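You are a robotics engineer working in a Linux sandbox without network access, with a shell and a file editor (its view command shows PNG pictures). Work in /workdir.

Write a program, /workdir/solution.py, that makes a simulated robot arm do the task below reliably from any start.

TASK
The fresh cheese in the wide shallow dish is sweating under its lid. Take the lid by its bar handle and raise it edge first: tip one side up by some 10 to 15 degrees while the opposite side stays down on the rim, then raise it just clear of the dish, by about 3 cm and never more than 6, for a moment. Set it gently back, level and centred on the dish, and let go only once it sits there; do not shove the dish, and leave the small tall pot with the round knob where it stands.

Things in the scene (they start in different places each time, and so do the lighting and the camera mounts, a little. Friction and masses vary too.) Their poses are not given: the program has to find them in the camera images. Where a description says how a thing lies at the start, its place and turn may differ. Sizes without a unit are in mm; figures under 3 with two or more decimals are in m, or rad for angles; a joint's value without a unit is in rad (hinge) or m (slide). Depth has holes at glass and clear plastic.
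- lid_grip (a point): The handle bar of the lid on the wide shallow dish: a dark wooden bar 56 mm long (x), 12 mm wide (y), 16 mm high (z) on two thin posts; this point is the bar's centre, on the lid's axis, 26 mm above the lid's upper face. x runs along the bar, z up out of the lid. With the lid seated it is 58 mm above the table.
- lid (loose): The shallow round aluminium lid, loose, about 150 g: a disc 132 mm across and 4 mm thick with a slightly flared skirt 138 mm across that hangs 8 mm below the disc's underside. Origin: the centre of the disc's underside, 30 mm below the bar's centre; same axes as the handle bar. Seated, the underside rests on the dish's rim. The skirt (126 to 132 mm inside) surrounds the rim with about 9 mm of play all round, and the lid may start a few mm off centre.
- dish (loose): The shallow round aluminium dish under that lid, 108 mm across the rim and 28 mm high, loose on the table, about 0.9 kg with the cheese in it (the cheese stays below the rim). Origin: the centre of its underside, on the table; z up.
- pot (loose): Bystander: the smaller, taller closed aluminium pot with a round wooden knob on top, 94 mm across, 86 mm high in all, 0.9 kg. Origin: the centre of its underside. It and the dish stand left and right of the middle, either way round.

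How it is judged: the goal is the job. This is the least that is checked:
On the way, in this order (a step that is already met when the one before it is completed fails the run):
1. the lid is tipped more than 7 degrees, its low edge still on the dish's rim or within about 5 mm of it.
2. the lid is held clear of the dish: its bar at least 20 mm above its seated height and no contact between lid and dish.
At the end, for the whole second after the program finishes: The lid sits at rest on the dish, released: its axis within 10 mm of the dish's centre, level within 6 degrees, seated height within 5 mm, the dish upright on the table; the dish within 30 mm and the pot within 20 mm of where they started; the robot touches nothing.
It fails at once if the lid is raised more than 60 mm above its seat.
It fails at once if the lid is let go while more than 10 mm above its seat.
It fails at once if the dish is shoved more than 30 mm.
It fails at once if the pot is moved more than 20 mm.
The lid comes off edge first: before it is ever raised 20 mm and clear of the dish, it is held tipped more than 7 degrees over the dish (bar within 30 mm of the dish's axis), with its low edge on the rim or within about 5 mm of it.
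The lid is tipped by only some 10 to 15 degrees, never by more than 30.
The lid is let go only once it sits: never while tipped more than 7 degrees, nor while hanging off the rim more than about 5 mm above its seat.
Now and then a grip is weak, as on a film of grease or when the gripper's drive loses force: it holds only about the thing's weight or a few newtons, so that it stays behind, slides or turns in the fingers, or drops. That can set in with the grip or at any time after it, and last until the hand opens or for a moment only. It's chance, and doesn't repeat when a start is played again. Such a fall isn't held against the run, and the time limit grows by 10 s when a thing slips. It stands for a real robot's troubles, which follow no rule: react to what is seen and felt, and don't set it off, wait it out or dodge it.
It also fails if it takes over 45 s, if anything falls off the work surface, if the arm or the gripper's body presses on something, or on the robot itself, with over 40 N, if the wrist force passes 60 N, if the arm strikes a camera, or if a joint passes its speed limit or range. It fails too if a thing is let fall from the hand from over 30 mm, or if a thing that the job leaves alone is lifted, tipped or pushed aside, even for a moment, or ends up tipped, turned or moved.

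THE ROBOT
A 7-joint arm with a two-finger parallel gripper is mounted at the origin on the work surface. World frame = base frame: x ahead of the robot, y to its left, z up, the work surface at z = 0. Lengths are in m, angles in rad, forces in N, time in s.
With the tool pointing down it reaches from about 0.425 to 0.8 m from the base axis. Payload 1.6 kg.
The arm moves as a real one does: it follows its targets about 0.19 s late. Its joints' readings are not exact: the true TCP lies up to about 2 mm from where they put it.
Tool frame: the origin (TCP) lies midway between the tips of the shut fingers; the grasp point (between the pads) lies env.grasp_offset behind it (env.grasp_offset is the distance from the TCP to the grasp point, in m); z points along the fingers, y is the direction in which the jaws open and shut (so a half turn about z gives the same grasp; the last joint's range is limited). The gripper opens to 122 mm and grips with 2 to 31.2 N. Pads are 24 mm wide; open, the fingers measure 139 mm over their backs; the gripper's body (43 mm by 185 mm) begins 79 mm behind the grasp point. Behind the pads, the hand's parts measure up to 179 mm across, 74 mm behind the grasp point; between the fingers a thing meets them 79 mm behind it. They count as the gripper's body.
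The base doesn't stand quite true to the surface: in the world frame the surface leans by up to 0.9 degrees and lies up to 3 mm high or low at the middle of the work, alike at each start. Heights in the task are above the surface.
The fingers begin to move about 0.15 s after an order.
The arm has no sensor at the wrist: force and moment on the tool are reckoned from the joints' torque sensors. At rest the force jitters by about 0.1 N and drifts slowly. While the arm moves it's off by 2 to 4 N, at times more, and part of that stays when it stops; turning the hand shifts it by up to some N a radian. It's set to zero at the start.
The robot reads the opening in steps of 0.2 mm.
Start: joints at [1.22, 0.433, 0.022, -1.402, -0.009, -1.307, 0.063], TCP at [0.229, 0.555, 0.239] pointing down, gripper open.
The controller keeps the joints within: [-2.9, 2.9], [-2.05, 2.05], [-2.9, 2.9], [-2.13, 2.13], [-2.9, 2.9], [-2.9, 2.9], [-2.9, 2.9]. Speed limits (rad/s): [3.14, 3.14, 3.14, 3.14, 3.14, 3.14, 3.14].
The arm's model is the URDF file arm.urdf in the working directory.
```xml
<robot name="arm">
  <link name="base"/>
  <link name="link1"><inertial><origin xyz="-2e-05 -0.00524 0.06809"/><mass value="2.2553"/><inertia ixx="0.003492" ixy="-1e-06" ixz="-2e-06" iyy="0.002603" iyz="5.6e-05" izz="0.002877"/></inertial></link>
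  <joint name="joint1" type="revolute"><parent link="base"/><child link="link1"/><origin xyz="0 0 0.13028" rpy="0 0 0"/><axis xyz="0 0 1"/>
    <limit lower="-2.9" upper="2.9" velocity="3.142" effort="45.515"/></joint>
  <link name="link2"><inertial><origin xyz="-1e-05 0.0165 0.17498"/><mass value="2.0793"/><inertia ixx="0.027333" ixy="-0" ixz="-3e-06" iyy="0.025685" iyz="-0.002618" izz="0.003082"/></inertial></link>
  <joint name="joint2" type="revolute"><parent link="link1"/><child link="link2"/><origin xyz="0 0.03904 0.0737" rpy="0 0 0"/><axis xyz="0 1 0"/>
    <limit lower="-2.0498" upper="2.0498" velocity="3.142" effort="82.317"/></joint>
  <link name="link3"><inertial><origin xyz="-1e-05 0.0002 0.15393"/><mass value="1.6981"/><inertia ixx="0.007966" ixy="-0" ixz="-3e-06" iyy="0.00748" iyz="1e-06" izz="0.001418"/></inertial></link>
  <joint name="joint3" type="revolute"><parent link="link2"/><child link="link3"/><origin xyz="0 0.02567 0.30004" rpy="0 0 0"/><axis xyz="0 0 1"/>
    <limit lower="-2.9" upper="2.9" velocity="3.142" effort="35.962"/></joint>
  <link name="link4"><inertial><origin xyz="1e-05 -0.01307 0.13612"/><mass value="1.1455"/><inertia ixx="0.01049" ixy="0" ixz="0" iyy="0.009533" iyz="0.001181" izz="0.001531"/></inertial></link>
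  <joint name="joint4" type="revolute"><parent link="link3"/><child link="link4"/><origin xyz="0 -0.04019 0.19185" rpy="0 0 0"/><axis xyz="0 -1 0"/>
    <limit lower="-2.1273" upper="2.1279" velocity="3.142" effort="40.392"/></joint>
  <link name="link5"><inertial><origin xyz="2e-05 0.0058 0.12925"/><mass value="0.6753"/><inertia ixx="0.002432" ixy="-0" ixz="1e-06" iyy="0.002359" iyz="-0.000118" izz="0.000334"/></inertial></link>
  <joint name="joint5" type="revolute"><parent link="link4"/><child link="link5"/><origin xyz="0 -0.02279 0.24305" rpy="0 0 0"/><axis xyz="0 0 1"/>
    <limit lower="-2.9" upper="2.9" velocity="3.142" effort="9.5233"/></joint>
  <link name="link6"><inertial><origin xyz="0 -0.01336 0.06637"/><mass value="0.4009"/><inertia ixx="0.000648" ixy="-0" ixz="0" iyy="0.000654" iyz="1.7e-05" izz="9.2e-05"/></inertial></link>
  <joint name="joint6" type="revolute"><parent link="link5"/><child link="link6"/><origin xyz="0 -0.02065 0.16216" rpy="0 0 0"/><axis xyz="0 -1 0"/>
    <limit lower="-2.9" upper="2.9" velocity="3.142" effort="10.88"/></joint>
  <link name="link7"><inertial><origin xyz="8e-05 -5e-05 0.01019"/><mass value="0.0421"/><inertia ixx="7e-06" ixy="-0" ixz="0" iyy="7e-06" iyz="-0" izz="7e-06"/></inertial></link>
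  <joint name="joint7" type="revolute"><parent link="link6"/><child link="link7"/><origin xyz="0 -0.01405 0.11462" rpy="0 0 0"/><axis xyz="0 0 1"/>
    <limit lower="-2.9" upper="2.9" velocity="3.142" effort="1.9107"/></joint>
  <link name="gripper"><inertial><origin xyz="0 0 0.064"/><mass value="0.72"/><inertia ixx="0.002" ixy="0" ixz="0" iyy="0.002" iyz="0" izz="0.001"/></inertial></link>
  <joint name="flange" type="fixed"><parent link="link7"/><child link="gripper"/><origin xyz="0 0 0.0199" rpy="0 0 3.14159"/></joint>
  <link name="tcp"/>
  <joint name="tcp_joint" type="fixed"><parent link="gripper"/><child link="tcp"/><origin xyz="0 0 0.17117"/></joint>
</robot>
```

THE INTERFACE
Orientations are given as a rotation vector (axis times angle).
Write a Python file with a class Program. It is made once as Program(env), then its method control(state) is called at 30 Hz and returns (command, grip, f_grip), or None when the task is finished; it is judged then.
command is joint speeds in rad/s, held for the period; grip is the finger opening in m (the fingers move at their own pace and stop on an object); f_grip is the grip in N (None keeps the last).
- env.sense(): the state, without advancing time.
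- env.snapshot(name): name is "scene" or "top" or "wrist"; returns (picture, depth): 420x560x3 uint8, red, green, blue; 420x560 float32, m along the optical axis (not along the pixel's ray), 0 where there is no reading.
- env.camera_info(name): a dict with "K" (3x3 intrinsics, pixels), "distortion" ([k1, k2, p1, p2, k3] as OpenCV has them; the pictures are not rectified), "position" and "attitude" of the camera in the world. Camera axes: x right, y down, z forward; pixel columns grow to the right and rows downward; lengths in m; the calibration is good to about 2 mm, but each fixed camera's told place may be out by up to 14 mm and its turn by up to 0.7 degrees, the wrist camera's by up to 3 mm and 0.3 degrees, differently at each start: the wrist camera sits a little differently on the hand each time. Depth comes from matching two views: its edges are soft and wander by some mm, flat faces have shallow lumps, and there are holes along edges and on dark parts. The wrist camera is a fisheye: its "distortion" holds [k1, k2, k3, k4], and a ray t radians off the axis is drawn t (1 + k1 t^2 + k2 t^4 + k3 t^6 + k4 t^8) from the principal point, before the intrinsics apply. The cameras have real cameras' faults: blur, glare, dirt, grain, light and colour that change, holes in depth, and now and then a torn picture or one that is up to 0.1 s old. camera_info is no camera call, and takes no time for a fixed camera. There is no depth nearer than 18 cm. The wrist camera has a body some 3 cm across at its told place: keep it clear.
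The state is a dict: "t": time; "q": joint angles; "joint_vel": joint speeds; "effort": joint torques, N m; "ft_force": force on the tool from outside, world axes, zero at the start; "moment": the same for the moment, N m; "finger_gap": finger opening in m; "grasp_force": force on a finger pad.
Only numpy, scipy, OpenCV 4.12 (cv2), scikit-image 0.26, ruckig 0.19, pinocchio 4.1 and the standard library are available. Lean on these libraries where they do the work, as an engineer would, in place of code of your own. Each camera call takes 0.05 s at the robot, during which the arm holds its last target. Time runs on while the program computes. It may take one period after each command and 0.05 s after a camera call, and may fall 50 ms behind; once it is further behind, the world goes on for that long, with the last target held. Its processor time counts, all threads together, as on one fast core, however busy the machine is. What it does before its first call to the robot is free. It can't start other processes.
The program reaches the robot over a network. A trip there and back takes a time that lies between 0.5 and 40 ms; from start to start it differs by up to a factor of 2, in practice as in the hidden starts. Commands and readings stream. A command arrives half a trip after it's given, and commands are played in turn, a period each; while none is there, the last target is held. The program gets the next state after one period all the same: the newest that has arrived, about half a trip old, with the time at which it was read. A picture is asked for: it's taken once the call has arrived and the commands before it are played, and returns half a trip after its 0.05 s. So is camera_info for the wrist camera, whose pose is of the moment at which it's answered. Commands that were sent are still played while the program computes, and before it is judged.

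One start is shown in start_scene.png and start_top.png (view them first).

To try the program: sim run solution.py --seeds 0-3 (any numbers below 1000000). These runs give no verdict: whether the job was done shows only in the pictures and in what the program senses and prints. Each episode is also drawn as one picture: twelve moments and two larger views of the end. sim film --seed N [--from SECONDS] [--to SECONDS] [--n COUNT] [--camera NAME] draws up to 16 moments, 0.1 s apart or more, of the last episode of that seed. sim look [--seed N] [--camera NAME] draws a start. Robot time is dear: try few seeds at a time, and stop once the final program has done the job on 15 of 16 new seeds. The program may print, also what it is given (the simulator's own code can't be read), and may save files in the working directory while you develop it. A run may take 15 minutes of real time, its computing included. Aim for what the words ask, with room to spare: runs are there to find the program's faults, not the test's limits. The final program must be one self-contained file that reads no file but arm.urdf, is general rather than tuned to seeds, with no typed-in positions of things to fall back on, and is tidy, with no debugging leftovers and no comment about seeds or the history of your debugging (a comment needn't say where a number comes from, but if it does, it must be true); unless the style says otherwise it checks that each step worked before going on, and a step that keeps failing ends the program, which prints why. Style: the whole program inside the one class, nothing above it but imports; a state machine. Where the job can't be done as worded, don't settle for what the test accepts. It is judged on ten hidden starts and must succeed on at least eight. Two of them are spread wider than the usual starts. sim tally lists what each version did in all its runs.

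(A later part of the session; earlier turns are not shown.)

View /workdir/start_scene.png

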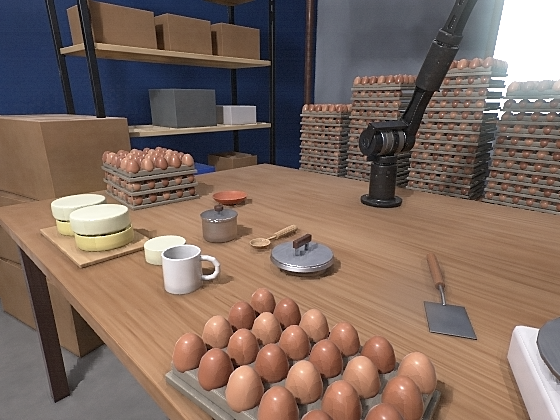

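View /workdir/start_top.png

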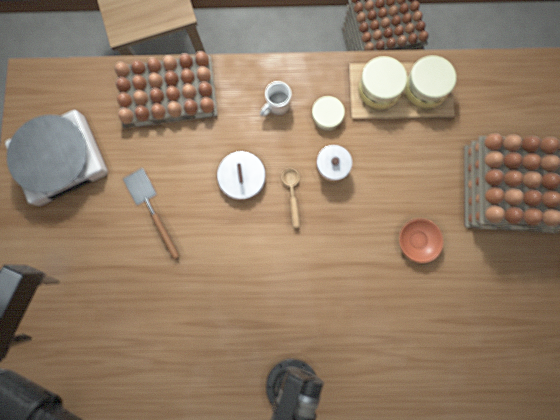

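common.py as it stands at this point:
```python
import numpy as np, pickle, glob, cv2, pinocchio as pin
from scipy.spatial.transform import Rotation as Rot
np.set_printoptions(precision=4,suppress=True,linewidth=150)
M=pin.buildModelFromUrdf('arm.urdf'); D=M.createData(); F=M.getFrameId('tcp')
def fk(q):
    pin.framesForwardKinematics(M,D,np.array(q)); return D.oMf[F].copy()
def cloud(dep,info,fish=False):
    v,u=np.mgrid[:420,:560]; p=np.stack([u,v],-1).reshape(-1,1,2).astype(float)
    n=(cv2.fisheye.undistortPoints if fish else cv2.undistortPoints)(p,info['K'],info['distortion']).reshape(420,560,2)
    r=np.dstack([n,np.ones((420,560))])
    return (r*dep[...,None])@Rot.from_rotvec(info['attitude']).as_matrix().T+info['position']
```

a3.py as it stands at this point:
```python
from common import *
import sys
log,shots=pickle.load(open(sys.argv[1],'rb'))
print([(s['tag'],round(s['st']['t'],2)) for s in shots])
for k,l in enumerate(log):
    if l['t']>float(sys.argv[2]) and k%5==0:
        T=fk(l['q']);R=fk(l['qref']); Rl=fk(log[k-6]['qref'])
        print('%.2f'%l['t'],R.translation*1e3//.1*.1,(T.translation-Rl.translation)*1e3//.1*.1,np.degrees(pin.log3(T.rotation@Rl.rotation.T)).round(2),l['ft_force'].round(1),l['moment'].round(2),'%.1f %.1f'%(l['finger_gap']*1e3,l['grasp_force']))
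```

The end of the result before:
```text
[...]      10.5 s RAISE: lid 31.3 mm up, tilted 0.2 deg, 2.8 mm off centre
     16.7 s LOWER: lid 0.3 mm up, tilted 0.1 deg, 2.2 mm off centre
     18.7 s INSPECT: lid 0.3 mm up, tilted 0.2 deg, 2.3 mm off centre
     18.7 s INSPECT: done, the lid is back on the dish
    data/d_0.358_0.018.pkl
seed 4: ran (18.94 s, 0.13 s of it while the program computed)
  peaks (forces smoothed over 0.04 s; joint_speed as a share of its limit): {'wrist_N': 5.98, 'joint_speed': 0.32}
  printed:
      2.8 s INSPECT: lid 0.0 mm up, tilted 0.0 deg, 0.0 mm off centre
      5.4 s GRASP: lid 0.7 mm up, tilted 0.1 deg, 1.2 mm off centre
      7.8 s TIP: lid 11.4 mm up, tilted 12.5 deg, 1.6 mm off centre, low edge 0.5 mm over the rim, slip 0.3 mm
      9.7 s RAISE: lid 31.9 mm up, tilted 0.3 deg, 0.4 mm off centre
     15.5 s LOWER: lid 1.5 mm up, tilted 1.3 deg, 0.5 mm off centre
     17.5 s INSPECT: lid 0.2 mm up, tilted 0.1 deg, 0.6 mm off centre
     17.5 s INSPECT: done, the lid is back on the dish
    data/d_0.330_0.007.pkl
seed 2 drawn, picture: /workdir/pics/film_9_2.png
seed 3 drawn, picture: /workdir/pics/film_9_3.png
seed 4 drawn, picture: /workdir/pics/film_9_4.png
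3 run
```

```bash
cd /workdir; cat > a6.py <<'E'
from common import *
rows=[]
for f in sorted(glob.glob('data/d_*'))[:4]:
    log,shots=pickle.load(open(f,'rb'))
    r=[]
    for tag in('seated','raised','gt'):
        s=[s for s in shots if s['tag']==tag][0]; c=s['seat'][:3,3]-[0,0,.02]
        i=s['info'];R=Rot.from_rotvec(i['attitude']).as_matrix();p=R.T@(c-i['position'])
        uv=(cv2.fisheye.projectPoints if s['cam']=='wrist' else cv2.projectPoints)(p.reshape(1,1,3),np.zeros(3),np.zeros(3),i['K'],i['distortion'])[0].ravel()
        P=cloud(s['dep'],i,s['cam']=='wrist')
        h=cv2.applyColorMap(np.clip((P[...,2]+.02)/.1*255,0,255).astype('u1'),cv2.COLORMAP_TURBO); h[s['dep']==0]=0
        n=180 if tag=='gt' else 90
        for a in (s['im'][...,::-1].copy(),h)[:1 if tag=='seated' else 2]:
            r.append(cv2.resize(cv2.getRectSubPix(a,(n,n),tuple(uv.round())),(360,360),interpolation=cv2.INTER_CUBIC))
    rows+=[np.hstack(r)]
cv2.imwrite('m.png',np.vstack(rows))
E
python a6.py
```

View /workdir/m.png

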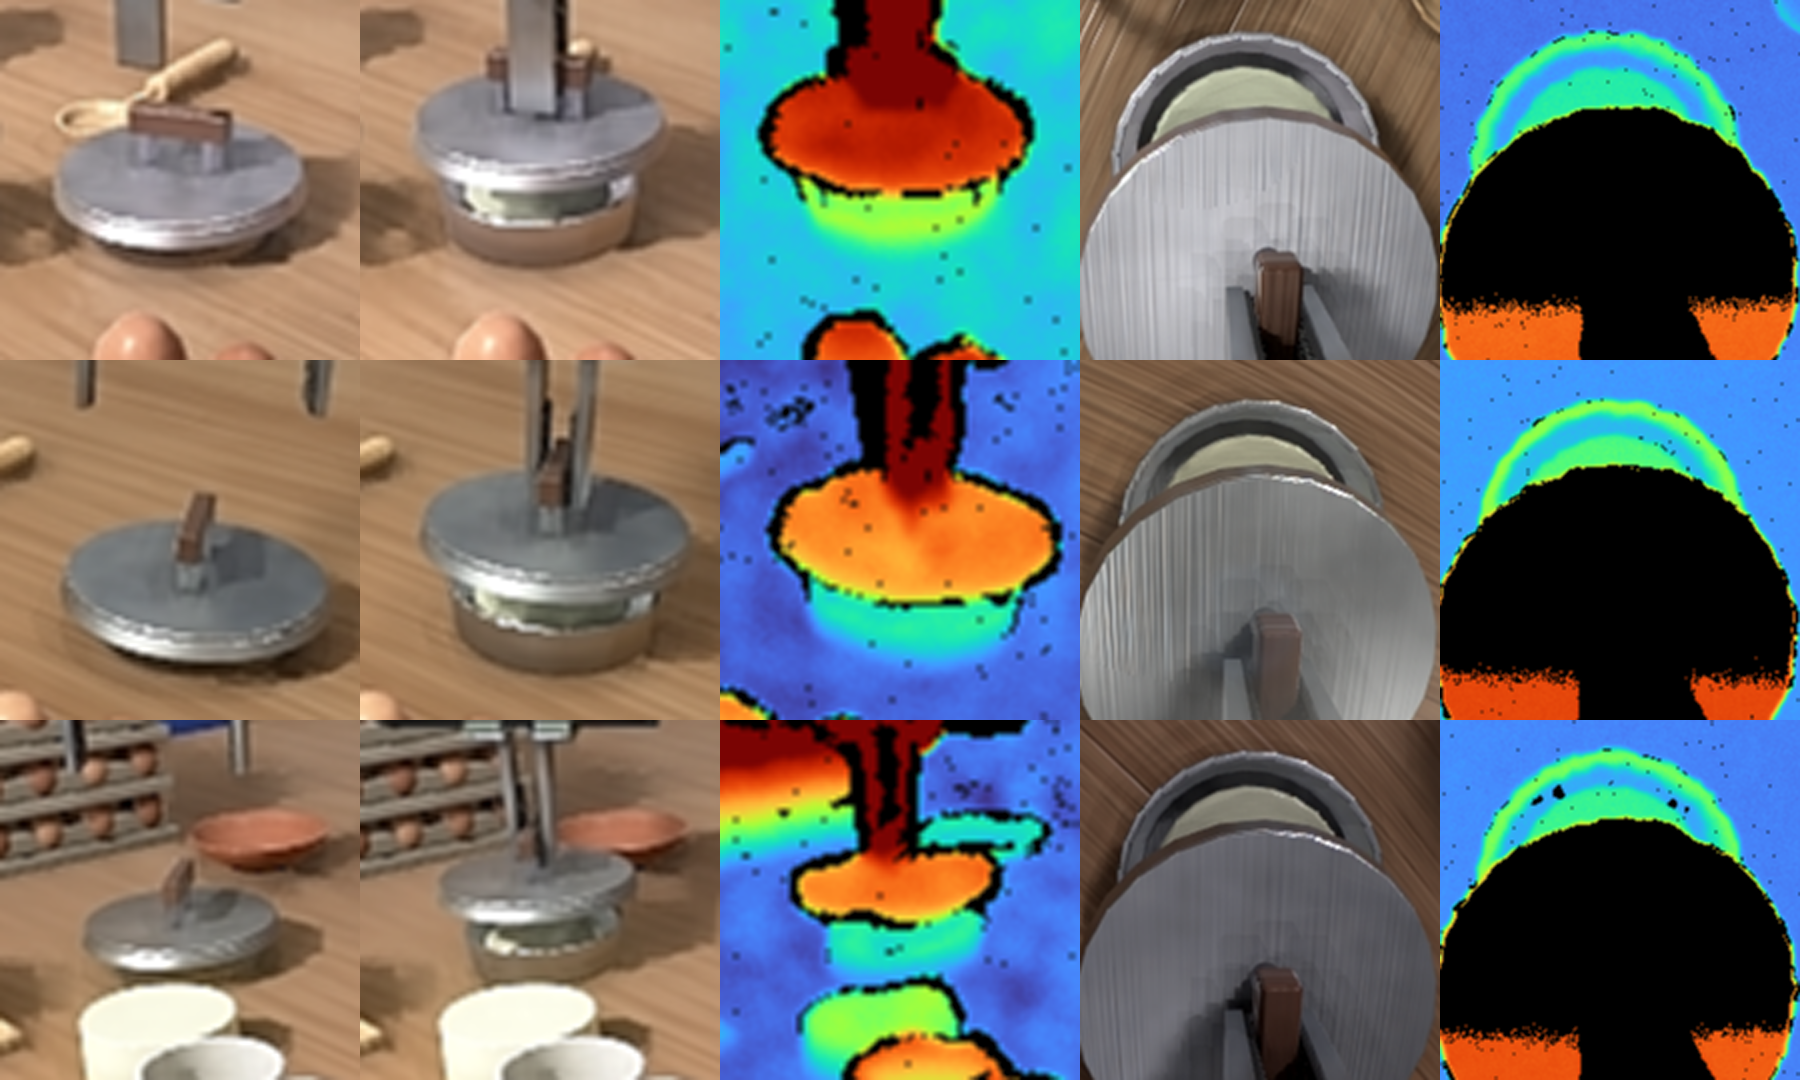

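```bash
cd /workdir; cat > a7.py <<'E'
from common import *
from scipy.optimize import least_squares
import sys
def proj(X,i,fish):
    R=Rot.from_rotvec(i['attitude']).as_matrix()
    return (cv2.fisheye if fish else cv2).projectPoints(((X-i['position'])@R).reshape(-1,1,3),np.zeros(3),np.zeros(3),i['K'],i['distortion'])[0].reshape(*X.shape[:-1],2).astype('f4')
def gt(s):
    seat=s['seat'];c=seat[:3,3]-.03*seat[:3,2];R=seat[:3,:3];i=s['info']
    a=np.radians(np.linspace(-65,65,80));u=np.c_[np.cos(a),np.sin(a)]
    for it in range(2):
        r=np.arange(.044,.064,.0002) if it==0 else np.arange(.051,.057,.0002)
        uv=proj(c+(u[:,None]*r[:,None])@R[:,:2].T,i,1)
        im=cv2.GaussianBlur(s['im'].astype('f4'),(0,0),.7); ch=(im[...,0]-im[...,2])/(im.sum(2)+10)
        G=np.gradient(cv2.remap(ch,uv,None,cv2.INTER_LINEAR),axis=1)
        p=u*r[G.argmax(1)][:,None]
        o=least_squares(lambda x:np.hypot(*(p-x).T)-.0535,[0,0],loss='cauchy',f_scale=.0007)
        o2=least_squares(lambda x:np.hypot(*(p-x[:2]).T)-x[2],[0,0,.054],loss='cauchy',f_scale=.0007)
        c=c+R[:,:2]@o.x
    return c,(c-(seat[:3,3]-.03*seat[:3,2]))[:2],o2.x[2]
if __name__=='__main__':
  for f in sorted(glob.glob('data/d_*')):
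    log,shots=pickle.load(open(f,'rb'))
    for s in shots:
        if s['tag']=='gt': c,o,r=gt(s); print(f,c,o*1e3,r)
E
python a7.py; sim run dev.py --seeds 5-9 | grep -v drawn;  python a7.py
```

```text
data/d_0.330_0.007.pkl [0.6177 0.1094 0.0233] [ 3.9996 -0.1932] 0.05396182515589486
data/d_0.346_0.034.pkl [0.5462 0.2162 0.0282] [-1.1721 -1.1406] 0.05314119570752894
data/d_0.358_0.018.pkl [ 0.5847 -0.2383  0.0256] [1.0357 2.1533] 0.053322233184452894
seed 5: ran (19.59 s, 0.07 s of it while the program computed)
  peaks (forces smoothed over 0.04 s; joint_speed as a share of its limit): {'wrist_N': 6.37, 'joint_speed': 0.32}
  printed:
      3.0 s INSPECT: lid 0.0 mm up, tilted 0.0 deg, 0.0 mm off centre
      5.7 s GRASP: lid 0.5 mm up, tilted 0.1 deg, 1.1 mm off centre
      8.1 s TIP: lid 11.5 mm up, tilted 12.7 deg, 1.0 mm off centre, low edge 0.3 mm over the rim, slip 0.1 mm
     10.0 s RAISE: lid 31.0 mm up, tilted 0.2 deg, 0.0 mm off centre
     16.2 s LOWER: lid 0.4 mm up, tilted 0.2 deg, 0.2 mm off centre
     18.2 s INSPECT: lid 0.6 mm up, tilted 0.1 deg, 0.5 mm off centre
     18.2 s INSPECT: done, the lid is back on the dish
    data/d_0.342_0.030.pkl
seed 6: ran (27.52 s, 0.08 s of it while the program computed)
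  peaks (forces smoothed over 0.04 s; joint_speed as a share of its limit): {'wrist_N': 6.34, 'joint_speed': 0.32}
  printed:
      2.9 s INSPECT: lid 0.0 mm up, tilted 0.0 deg, 0.0 mm off centre
      5.6 s GRASP: lid -0.4 mm up, tilted 0.3 deg, 1.8 mm off centre
      8.0 s TIP: lid 8.9 mm up, tilted 13.1 deg, 2.8 mm off centre, low edge -2.2 mm over the rim, slip 0.6 mm
      8.8 s RAISE: the bar has slipped out of the fingers
     10.8 s INSPECT: lid 0.3 mm up, tilted 0.1 deg, 2.5 mm off centre
     13.5 s GRASP: lid -0.3 mm up, tilted 0.1 deg, 4.1 mm off centre
     15.9 s TIP: lid 8.3 mm up, tilted 13.0 deg, 4.9 mm off centre, low edge -2.2 mm over the rim, slip 0.1 mm
     17.8 s RAISE: lid 31.1 mm up, tilted 0.0 deg, 0.2 mm off centre
     24.1 s LOWER: lid -0.4 mm up, tilted 0.2 deg, 0.2 mm off centre
     26.2 s INSPECT: lid 0.3 mm up, tilted 0.0 deg, 0.3 mm off centre
     26.2 s INSPECT: done, the lid is back on the dish
    data/d_0.365_0.006.pkl
seed 7: ran (19.72 s, 0.14 s of it while the program computed)
  peaks (forces smoothed over 0.04 s; joint_speed as a share of its limit): {'wrist_N': 7.57, 'joint_speed': 0.32}
  printed:
      2.9 s INSPECT: lid 0.0 mm up, tilted 0.0 deg, 0.0 mm off centre
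      5.6 s GRASP: lid -0.1 mm up, tilted 0.2 deg, 1.1 mm off centre
      8.0 s TIP: lid 10.5 mm up, tilted 12.6 deg, 2.5 mm off centre, low edge -0.4 mm over the rim, slip 0.2 mm
      9.9 s RAISE: lid 31.4 mm up, tilted 0.3 deg, 0.4 mm off centre
     16.2 s LOWER: lid -0.1 mm up, tilted 0.1 deg, 0.3 mm off centre
     18.3 s INSPECT: lid 0.3 mm up, tilted 0.0 deg, 0.3 mm off centre
     18.3 s INSPECT: done, the lid is back on the dish
    data/d_0.322_0.007.pkl
seed 8: ran (19.29 s, 0.14 s of it while the program computed)
  peaks (forces smoothed over 0.04 s; joint_speed as a share of its limit): {'wrist_N': 6.46, 'joint_speed': 0.32}
  printed:
      2.6 s INSPECT: lid 0.0 mm up, tilted 0.0 deg, 0.0 mm off centre
      5.5 s GRASP: lid 1.0 mm up, tilted 0.2 deg, 0.8 mm off centre
      7.8 s TIP: lid 11.5 mm up, tilted 12.5 deg, 2.5 mm off centre, low edge 0.8 mm over the rim, slip 0.1 mm
      9.8 s RAISE: lid 31.0 mm up, tilted 0.1 deg, 0.4 mm off centre
     15.8 s LOWER: lid 0.9 mm up, tilted 0.3 deg, 0.3 mm off centre
     17.9 s INSPECT: lid 0.4 mm up, tilted 0.1 deg, 0.4 mm off centre
     17.9 s INSPECT: done, the lid is back on the dish
    data/d_0.364_0.023.pkl
seed 9: ran (19.85 s, 0.07 s of it while the program computed)
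  peaks (forces smoothed over 0.04 s; joint_speed as a share of its limit): {'wrist_N': 6.09, 'joint_speed': 0.32}
  printed:
      3.1 s INSPECT: lid 0.0 mm up, tilted 0.0 deg, 0.0 mm off centre
      5.8 s GRASP: lid -0.1 mm up, tilted 0.1 deg, 2.3 mm off centre
      8.2 s TIP: lid 8.7 mm up, tilted 12.9 deg, 6.9 mm off centre, low edge -1.3 mm over the rim, slip 0.3 mm
     10.1 s RAISE: lid 31.0 mm up, tilted 0.0 deg, 0.2 mm off centre
     16.4 s LOWER: lid -0.1 mm up, tilted 0.2 deg, 0.5 mm off centre
     18.5 s INSPECT: lid 0.3 mm up, tilted 0.1 deg, 0.9 mm off centre
     18.5 s INSPECT: done, the lid is back on the dish
    data/d_0.347_0.022.pkl
5 run
data/d_0.322_0.007.pkl [ 0.5571 -0.1874  0.0267] [ 1.3847 -0.8844] 0.05348450806132444
data/d_0.330_0.007.pkl [0.6177 0.1094 0.0233] [ 3.9996 -0.1932] 0.05396182515589486
data/d_0.342_0.030.pkl [ 0.4106 -0.221   0.0253] [ 1.145  -4.1515] 0.05395311794457116
data/d_0.346_0.034.pkl [0.5462 0.2162 0.0282] [-1.1721 -1.1406] 0.05314119570752894
data/d_0.347_0.022.pkl [ 0.633  -0.1858  0.0263] [-1.1446  0.0157] 0.05265572621609281
data/d_0.358_0.018.pkl [ 0.5847 -0.2383  0.0256] [1.0357 2.1533] 0.053322233184452894
data/d_0.364_0.023.pkl [0.4736 0.1229 0.0276] [2.3713 1.0334] 0.0543123751446547
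data/d_0.365_0.006.pkl [0.4905 0.119  0.0324] [-4.4499  2.0427] 0.053380609122468385
```

```bash
cd /workdir; cat > a8.py <<'E'
from a7 import *
def arc(c,R,r,z,a): return c+np.c_[r*np.cos(a),r*np.sin(a),np.full(len(a),z)]@R.T
def score(G,uv,shifts):
    # mean gradient across curve
    t=np.gradient(uv,axis=0);n=np.c_[-t[:,1],t[:,0]];n/=np.linalg.norm(n,axis=1,keepdims=True)
    p=(uv[None]+shifts[:,None]).astype('f4')
    gx,gy=[cv2.remap(g,p,None,cv2.INTER_CUBIC) for g in G]
    return np.sqrt(np.linalg.norm(gx*n[:,0,None]+gy*n[:,1,None],axis=2)).mean(1)
tiles=[];res=[]
for f in sorted(glob.glob('data/d_*')):
    log,shots=pickle.load(open(f,'rb'))
    g=[s for s in shots if s['tag']=='gt']
    if not g: continue
    cg,o,_=gt(g[0])
    for s in [s for s in shots if s['tag']=='raised'][:2]:
        i=s['info'];lid=s['lid'];seat=s['seat']
        v=i['position']-seat[:3,3];n=seat[:3,2];y=np.cross(n,v);y/=np.linalg.norm(y);R=np.c_[np.cross(y,n),y,n]
        im=cv2.GaussianBlur(s['im'].astype('f4'),(0,0),.6);G=[cv2.Scharr(im,-1,1,0),cv2.Scharr(im,-1,0,1)]
        back=proj(arc(lid[:3,3],R,.066,-.026,np.radians(np.linspace(70,290,60))),i,0)
        front=proj(arc(lid[:3,3],R,.069,-.038,np.radians(np.linspace(-80,80,50))),i,0)
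        sh=np.mgrid[-14:14:.25,-14:14:.25].reshape(2,-1).T
        sb=score(G,back,sh);sf=score(G,front,sh);d=sh[(sb+sf).argmax()]
        rim=proj(arc(seat[:3,3],R,.053,-.030,np.radians(np.linspace(-100,100,60))),i,0)+d
        J=(proj(seat[:3,3]+R[:,:2].T*.001,i,0)-proj(seat[None,:3,3],i,0))
        off=np.mgrid[-10:10.1:.25,-10:10.1:.25].reshape(2,-1).T
        sr=score(G,rim,off@J);e=off[sr.argmax()]
        og=R[:,:2].T@np.r_[o,0]*1e3
        print(f,d,'gt',og.round(1),'est',e,'err',(e-og).round(1));res.append(e-og)
    c=(rim.mean(0)-[0,10]).round();t=cv2.resize(cv2.getRectSubPix(s['im'][...,::-1].copy(),(80,80),tuple(map(float,c))),None,fx=6,fy=6,interpolation=cv2.INTER_CUBIC)
    for cu,col in((back+d,(0,255,0)),(front+d,(0,255,0)),(rim+e@J,(0,0,255)),(rim+og@J,(255,0,0))):
        for p in cu[::2]: cv2.circle(t,tuple(((p-c+39.5+.5)*6-.5).round().astype(int).tolist()),1,col,-1)
    tiles.append(t)
print(np.mean(res,0),np.std(res,0))
cv2.imwrite('m.png',np.vstack([np.hstack(tiles[:4]),np.hstack(tiles[4:8])]))
E
python a8.py; python a3.py data/d_0.347_0.022.pkl 4.5 | head -36
```

View /workdir/m.png

```text
data/d_0.322_0.007.pkl [4.25 0.5 ] gt [ 0.1 -1.6] est [-2.25 -2.5 ] err [-2.3 -0.9]
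data/d_0.322_0.007.pkl [4.25 0.5 ] gt [ 0.1 -1.6] est [-2.25 -2.5 ] err [-2.3 -0.9]
data/d_0.330_0.007.pkl [ 0.25 -5.5 ] gt [ 2.7 -3. ] est [-1.5   0.25] err [-4.2  3.2]
data/d_0.330_0.007.pkl [ 0.25 -5.25] gt [ 2.7 -3. ] est [-2.75  0.  ] err [-5.4  3. ]
data/d_0.342_0.030.pkl [-3.25 -2.25] gt [-2.4 -3.6] est [-7.25 -3.75] err [-4.9 -0.2]
data/d_0.342_0.030.pkl [-3.   -2.25] gt [-2.4 -3.6] est [-6.25 -4.25] err [-3.9 -0.7]
data/d_0.346_0.034.pkl [3.75 5.75] gt [-1.6 -0.3] est [ 1.   -2.75] err [ 2.6 -2.5]
data/d_0.346_0.034.pkl [3.75 5.75] gt [-1.6 -0.3] est [ 1.   -2.75] err [ 2.6 -2.5]
data/d_0.347_0.022.pkl [4.25 3.25] gt [-0.6  1. ] est [-4.25  0.  ] err [-3.7 -1. ]
data/d_0.347_0.022.pkl [4.   3.25] gt [-0.6  1. ] est [-4.   0.5] err [-3.4 -0.5]
data/d_0.358_0.018.pkl [0. 2.] gt [2.4 0.3] est [ 2.25 -1.25] err [-0.1 -1.5]
data/d_0.358_0.018.pkl [0.   2.25] gt [2.4 0.3] est [ 0.5  -0.25] err [-1.9 -0.5]
data/d_0.364_0.023.pkl [-3.   2.5] gt [ 2.5 -0.5] est [7.25 2.  ] err [4.7 2.5]
data/d_0.364_0.023.pkl [-3.   2.5] gt [ 2.5 -0.5] est [7.25 2.  ] err [4.7 2.5]
data/d_0.365_0.006.pkl [-2.    1.75] gt [-2.3  4.3] est [-6.75  4.  ] err [-4.5 -0.3]
data/d_0.365_0.006.pkl [-2.   1.5] gt [-2.3  4.3] est [-4.75  4.  ] err [-2.5 -0.3]
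[-1.5268 -0.0282] [3.2838 1.7684]
[('LOCATE', 0.05), ('INSPECT', 3.12), ('seated', 3.17), ('seated', 3.22), ('GRASP', 5.84), ('TIP', 8.22), ('RAISE', 10.15), ('raised', 10.2), ('raised', 10.25), ('gt', 11.84), ('LOWER', 16.49), ('INSPECT', 18.55)]
4.62 [ 634.2 -186.    42.3] [-0.6 -2.6  0.7] [-0.07  0.01 -0.2 ] [-2.7 -3.5  1.1] [ 0.13 -0.1   0.45] 44.1 0.0
4.78 [ 634.2 -186.    42.3] [-0.6 -2.7  0. ] [-0.07 -0.03 -0.22] [-2.9 -3.7  1.1] [ 0.15 -0.12  0.48] 44.1 0.0
4.95 [ 634.2 -186.    42.3] [-0.7 -2.6 -0.3] [-0.07 -0.02 -0.23] [-2.8 -3.5  1.3] [ 0.15 -0.1   0.45] 44.1 0.0
5.12 [ 634.2 -186.    42.3] [-0.8 -2.6 -0.4] [-0.07 -0.   -0.23] [-3.  -3.2  1.3] [ 0.15 -0.11  0.44] 44.1 0.0
5.28 [ 634.2 -186.    42.3] [-0.8 -2.6 -0.4] [-0.07 -0.01 -0.23] [-3.2 -3.3  1.3] [ 0.16 -0.1   0.45] 39.8 0.0
5.45 [ 634.2 -186.    42.3] [-0.6 -2.1 -0.4] [-0.11  0.01 -0.  ] [-3.1 -4.8  1.4] [-0.02 -0.06  0.45] 12.0 25.0
5.62 [ 634.2 -186.    42.3] [-0.4 -1.4 -0.4] [-0.05 -0.01  0.3 ] [-3.6 -4.1  0.3] [ 0.05 -0.18  0.52] 12.0 25.0
5.78 [ 634.2 -186.    42.3] [-0.3 -0.7 -0.4] [-0.02  0.    0.35] [-2.5 -4.3  0.1] [ 0.03 -0.18  0.47] 12.0 25.0
6.01 [ 634.2 -186.    42.5] [-0.2 -0.3 -0.4] [-0.01  0.01  0.39] [-3.3 -3.9 -0.5] [-0.03 -0.24  0.49] 12.0 25.0
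6.17 [ 634.2 -186.3   43.2] [-0.1  0.4 -0.5] [ 0.01 -0.01  0.3 ] [-3.4 -4.2 -0.1] [-0.15 -0.24  0.5 ] 12.0 25.0
6.34 [ 634.3 -186.8   44.5] [ 0.   1.3 -0.9] [-0.27  0.    0.31] [-3.1 -4.8  0.7] [-0.24 -0.32  0.54] 12.0 25.0
6.51 [ 634.3 -187.4   45.8] [ 0.1  1.6 -0.8] [-0.22  0.02  0.21] [-1.8 -2.7  1.6] [-0.21 -0.23  0.35] 12.0 25.0
6.67 [ 634.4 -188.    47.1] [ 0.2  1.6 -0.6] [-0.04 -0.02  0.01] [-2.4 -2.5  1.9] [-0.19 -0.24  0.36] 12.0 25.0
6.84 [ 634.4 -188.6   48.3] [ 0.3  1.5 -0.5] [ 0.07 -0.05 -0.11] [-3.5 -2.6  1.9] [-0.15 -0.32  0.43] 12.0 25.0
7.01 [ 634.5 -189.3   49.6] [ 0.2  1.  -0.5] [ 0.   -0.03 -0.05] [-4.3 -2.6  1.6] [-0.15 -0.39  0.47] 12.0 25.0
7.17 [ 634.5 -190.    50.8] [ 0.   0.1 -0.6] [-0.09 -0.02  0.01] [-2.  -3.1  1.1] [-0.17 -0.32  0.37] 12.0 25.0
7.34 [ 634.6 -190.6   51.8] [-0.6 -1.5 -1. ] [-0.39  0.05  0.42] [-2.3 -2.7  1.3] [-0.15 -0.29  0.35] 12.0 25.0
7.51 [ 634.6 -190.9   52.3] [-0.6 -1.9 -1. ] [-0.38  0.01  0.16] [-2.7 -2.7  0.6] [-0.2  -0.42  0.38] 12.0 25.0
7.67 [ 634.6 -191.    52.4] [-1.6 -3.2 -1.3] [-0.4   0.12 -0.07] [-2.6 -3.  -0. ] [-0.29 -0.39  0.36] 12.0 25.0
7.84 [ 634.6 -191.    52.4] [-2.  -4.  -1.2] [-0.12  0.11 -0.31] [-2.5 -2.8 -0.7] [-0.22 -0.38  0.36] 12.0 25.0
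8.01 [ 634.6 -191.    52.4] [-2.1 -4.3 -1.1] [-0.03  0.11 -0.37] [-2.7 -2.7 -1.4] [-0.27 -0.4   0.37] 12.0 25.0
8.18 [ 634.6 -191.    52.4] [-2.  -4.2 -1.1] [-0.06  0.13 -0.37] [-3.5 -3.3 -1.4] [-0.38 -0.34  0.37] 12.0 25.0
8.39 [ 634.6 -190.8   53.1] [-0.9 -2.  -0.7] [-0.07  0.15 -0.47] [-4.5 -4.1 -1. ] [-0.41 -0.36  0.46] 12.0 25.0
8.56 [ 634.4 -190.2   56. ] [ 0.4 -0.2 -1. ] [-0.01  0.09 -0.16] [-4.8 -4.4  0. ] [-0.5  -0.26  0.46] 12.0 25.0
8.72 [ 634.1 -189.    60.5] [ 2.   1.  -4.1] [0.16 0.04 0.12] [-2.3 -3.6 -0.7] [-0.36 -0.33  0.37] 12.0 25.0
8.89 [ 633.8 -187.5   65.2] [ 0.6  6.7 -5.6] [0.93 0.26 0.19] [-1.3 -2.1 -3.3] [ 0.03 -0.32  0.31] 12.0 25.0
9.06 [ 633.5 -185.9   69.6] [ 2.   8.3 -2.5] [0.66 0.09 0.46] [-4.1 -3.7 -2.4] [-0.04 -0.3   0.52] 12.0 25.0
9.22 [ 633.3 -184.7   72.4] [ 2.3  8.4 -1.2] [0.58 0.   0.58] [-2.5 -3.5 -1.6] [ 0.07 -0.2   0.47] 12.0 25.0
9.39 [ 633.3 -184.4   73.1] [ 0.6  2.4 -0.8] [0.42 0.03 0.16] [-2.9 -2.5 -2.8] [-0.04 -0.27  0.35] 12.0 25.0
9.56 [ 633.3 -184.4   73.1] [ 0.2  1.  -0.7] [0.26 0.01 0.05] [-2.5 -3.4 -2.3] [ 0.06 -0.22  0.44] 12.0 25.0
9.72 [ 633.3 -184.4   73.1] [-0.4 -0.6 -0.5] [ 0.01  0.03 -0.07] [-3.5 -3.  -1.8] [ 0.05 -0.21  0.45] 12.0 25.0
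9.89 [ 633.3 -184.4   73.1] [-0.3 -0.6 -0.3] [-0.05  0.01 -0.05] [-3.2 -3.  -1.4] [ 0.1  -0.16  0.43] 12.0 25.0
10.06 [ 633.3 -184.4   73.1] [-0.1 -0.2 -0.1] [-0.07 -0.   -0.01] [-3.4 -2.8 -2.3] [ 0.03 -0.25  0.41] 12.0 25.0
10.38 [ 632.2 -184.5   73.1] [0. 0. 0.] [-0.07 -0.01  0.01] [-3.3 -2.9 -2.3] [ 0.04 -0.23  0.45] 12.0 25.0
10.55 [ 625.5 -184.9   73.1] [-0.3  0.2  0.2] [-0.08 -0.    0.02] [-3.  -2.9 -2.2] [ 0.03 -0.24  0.42] 12.0 25.0
```

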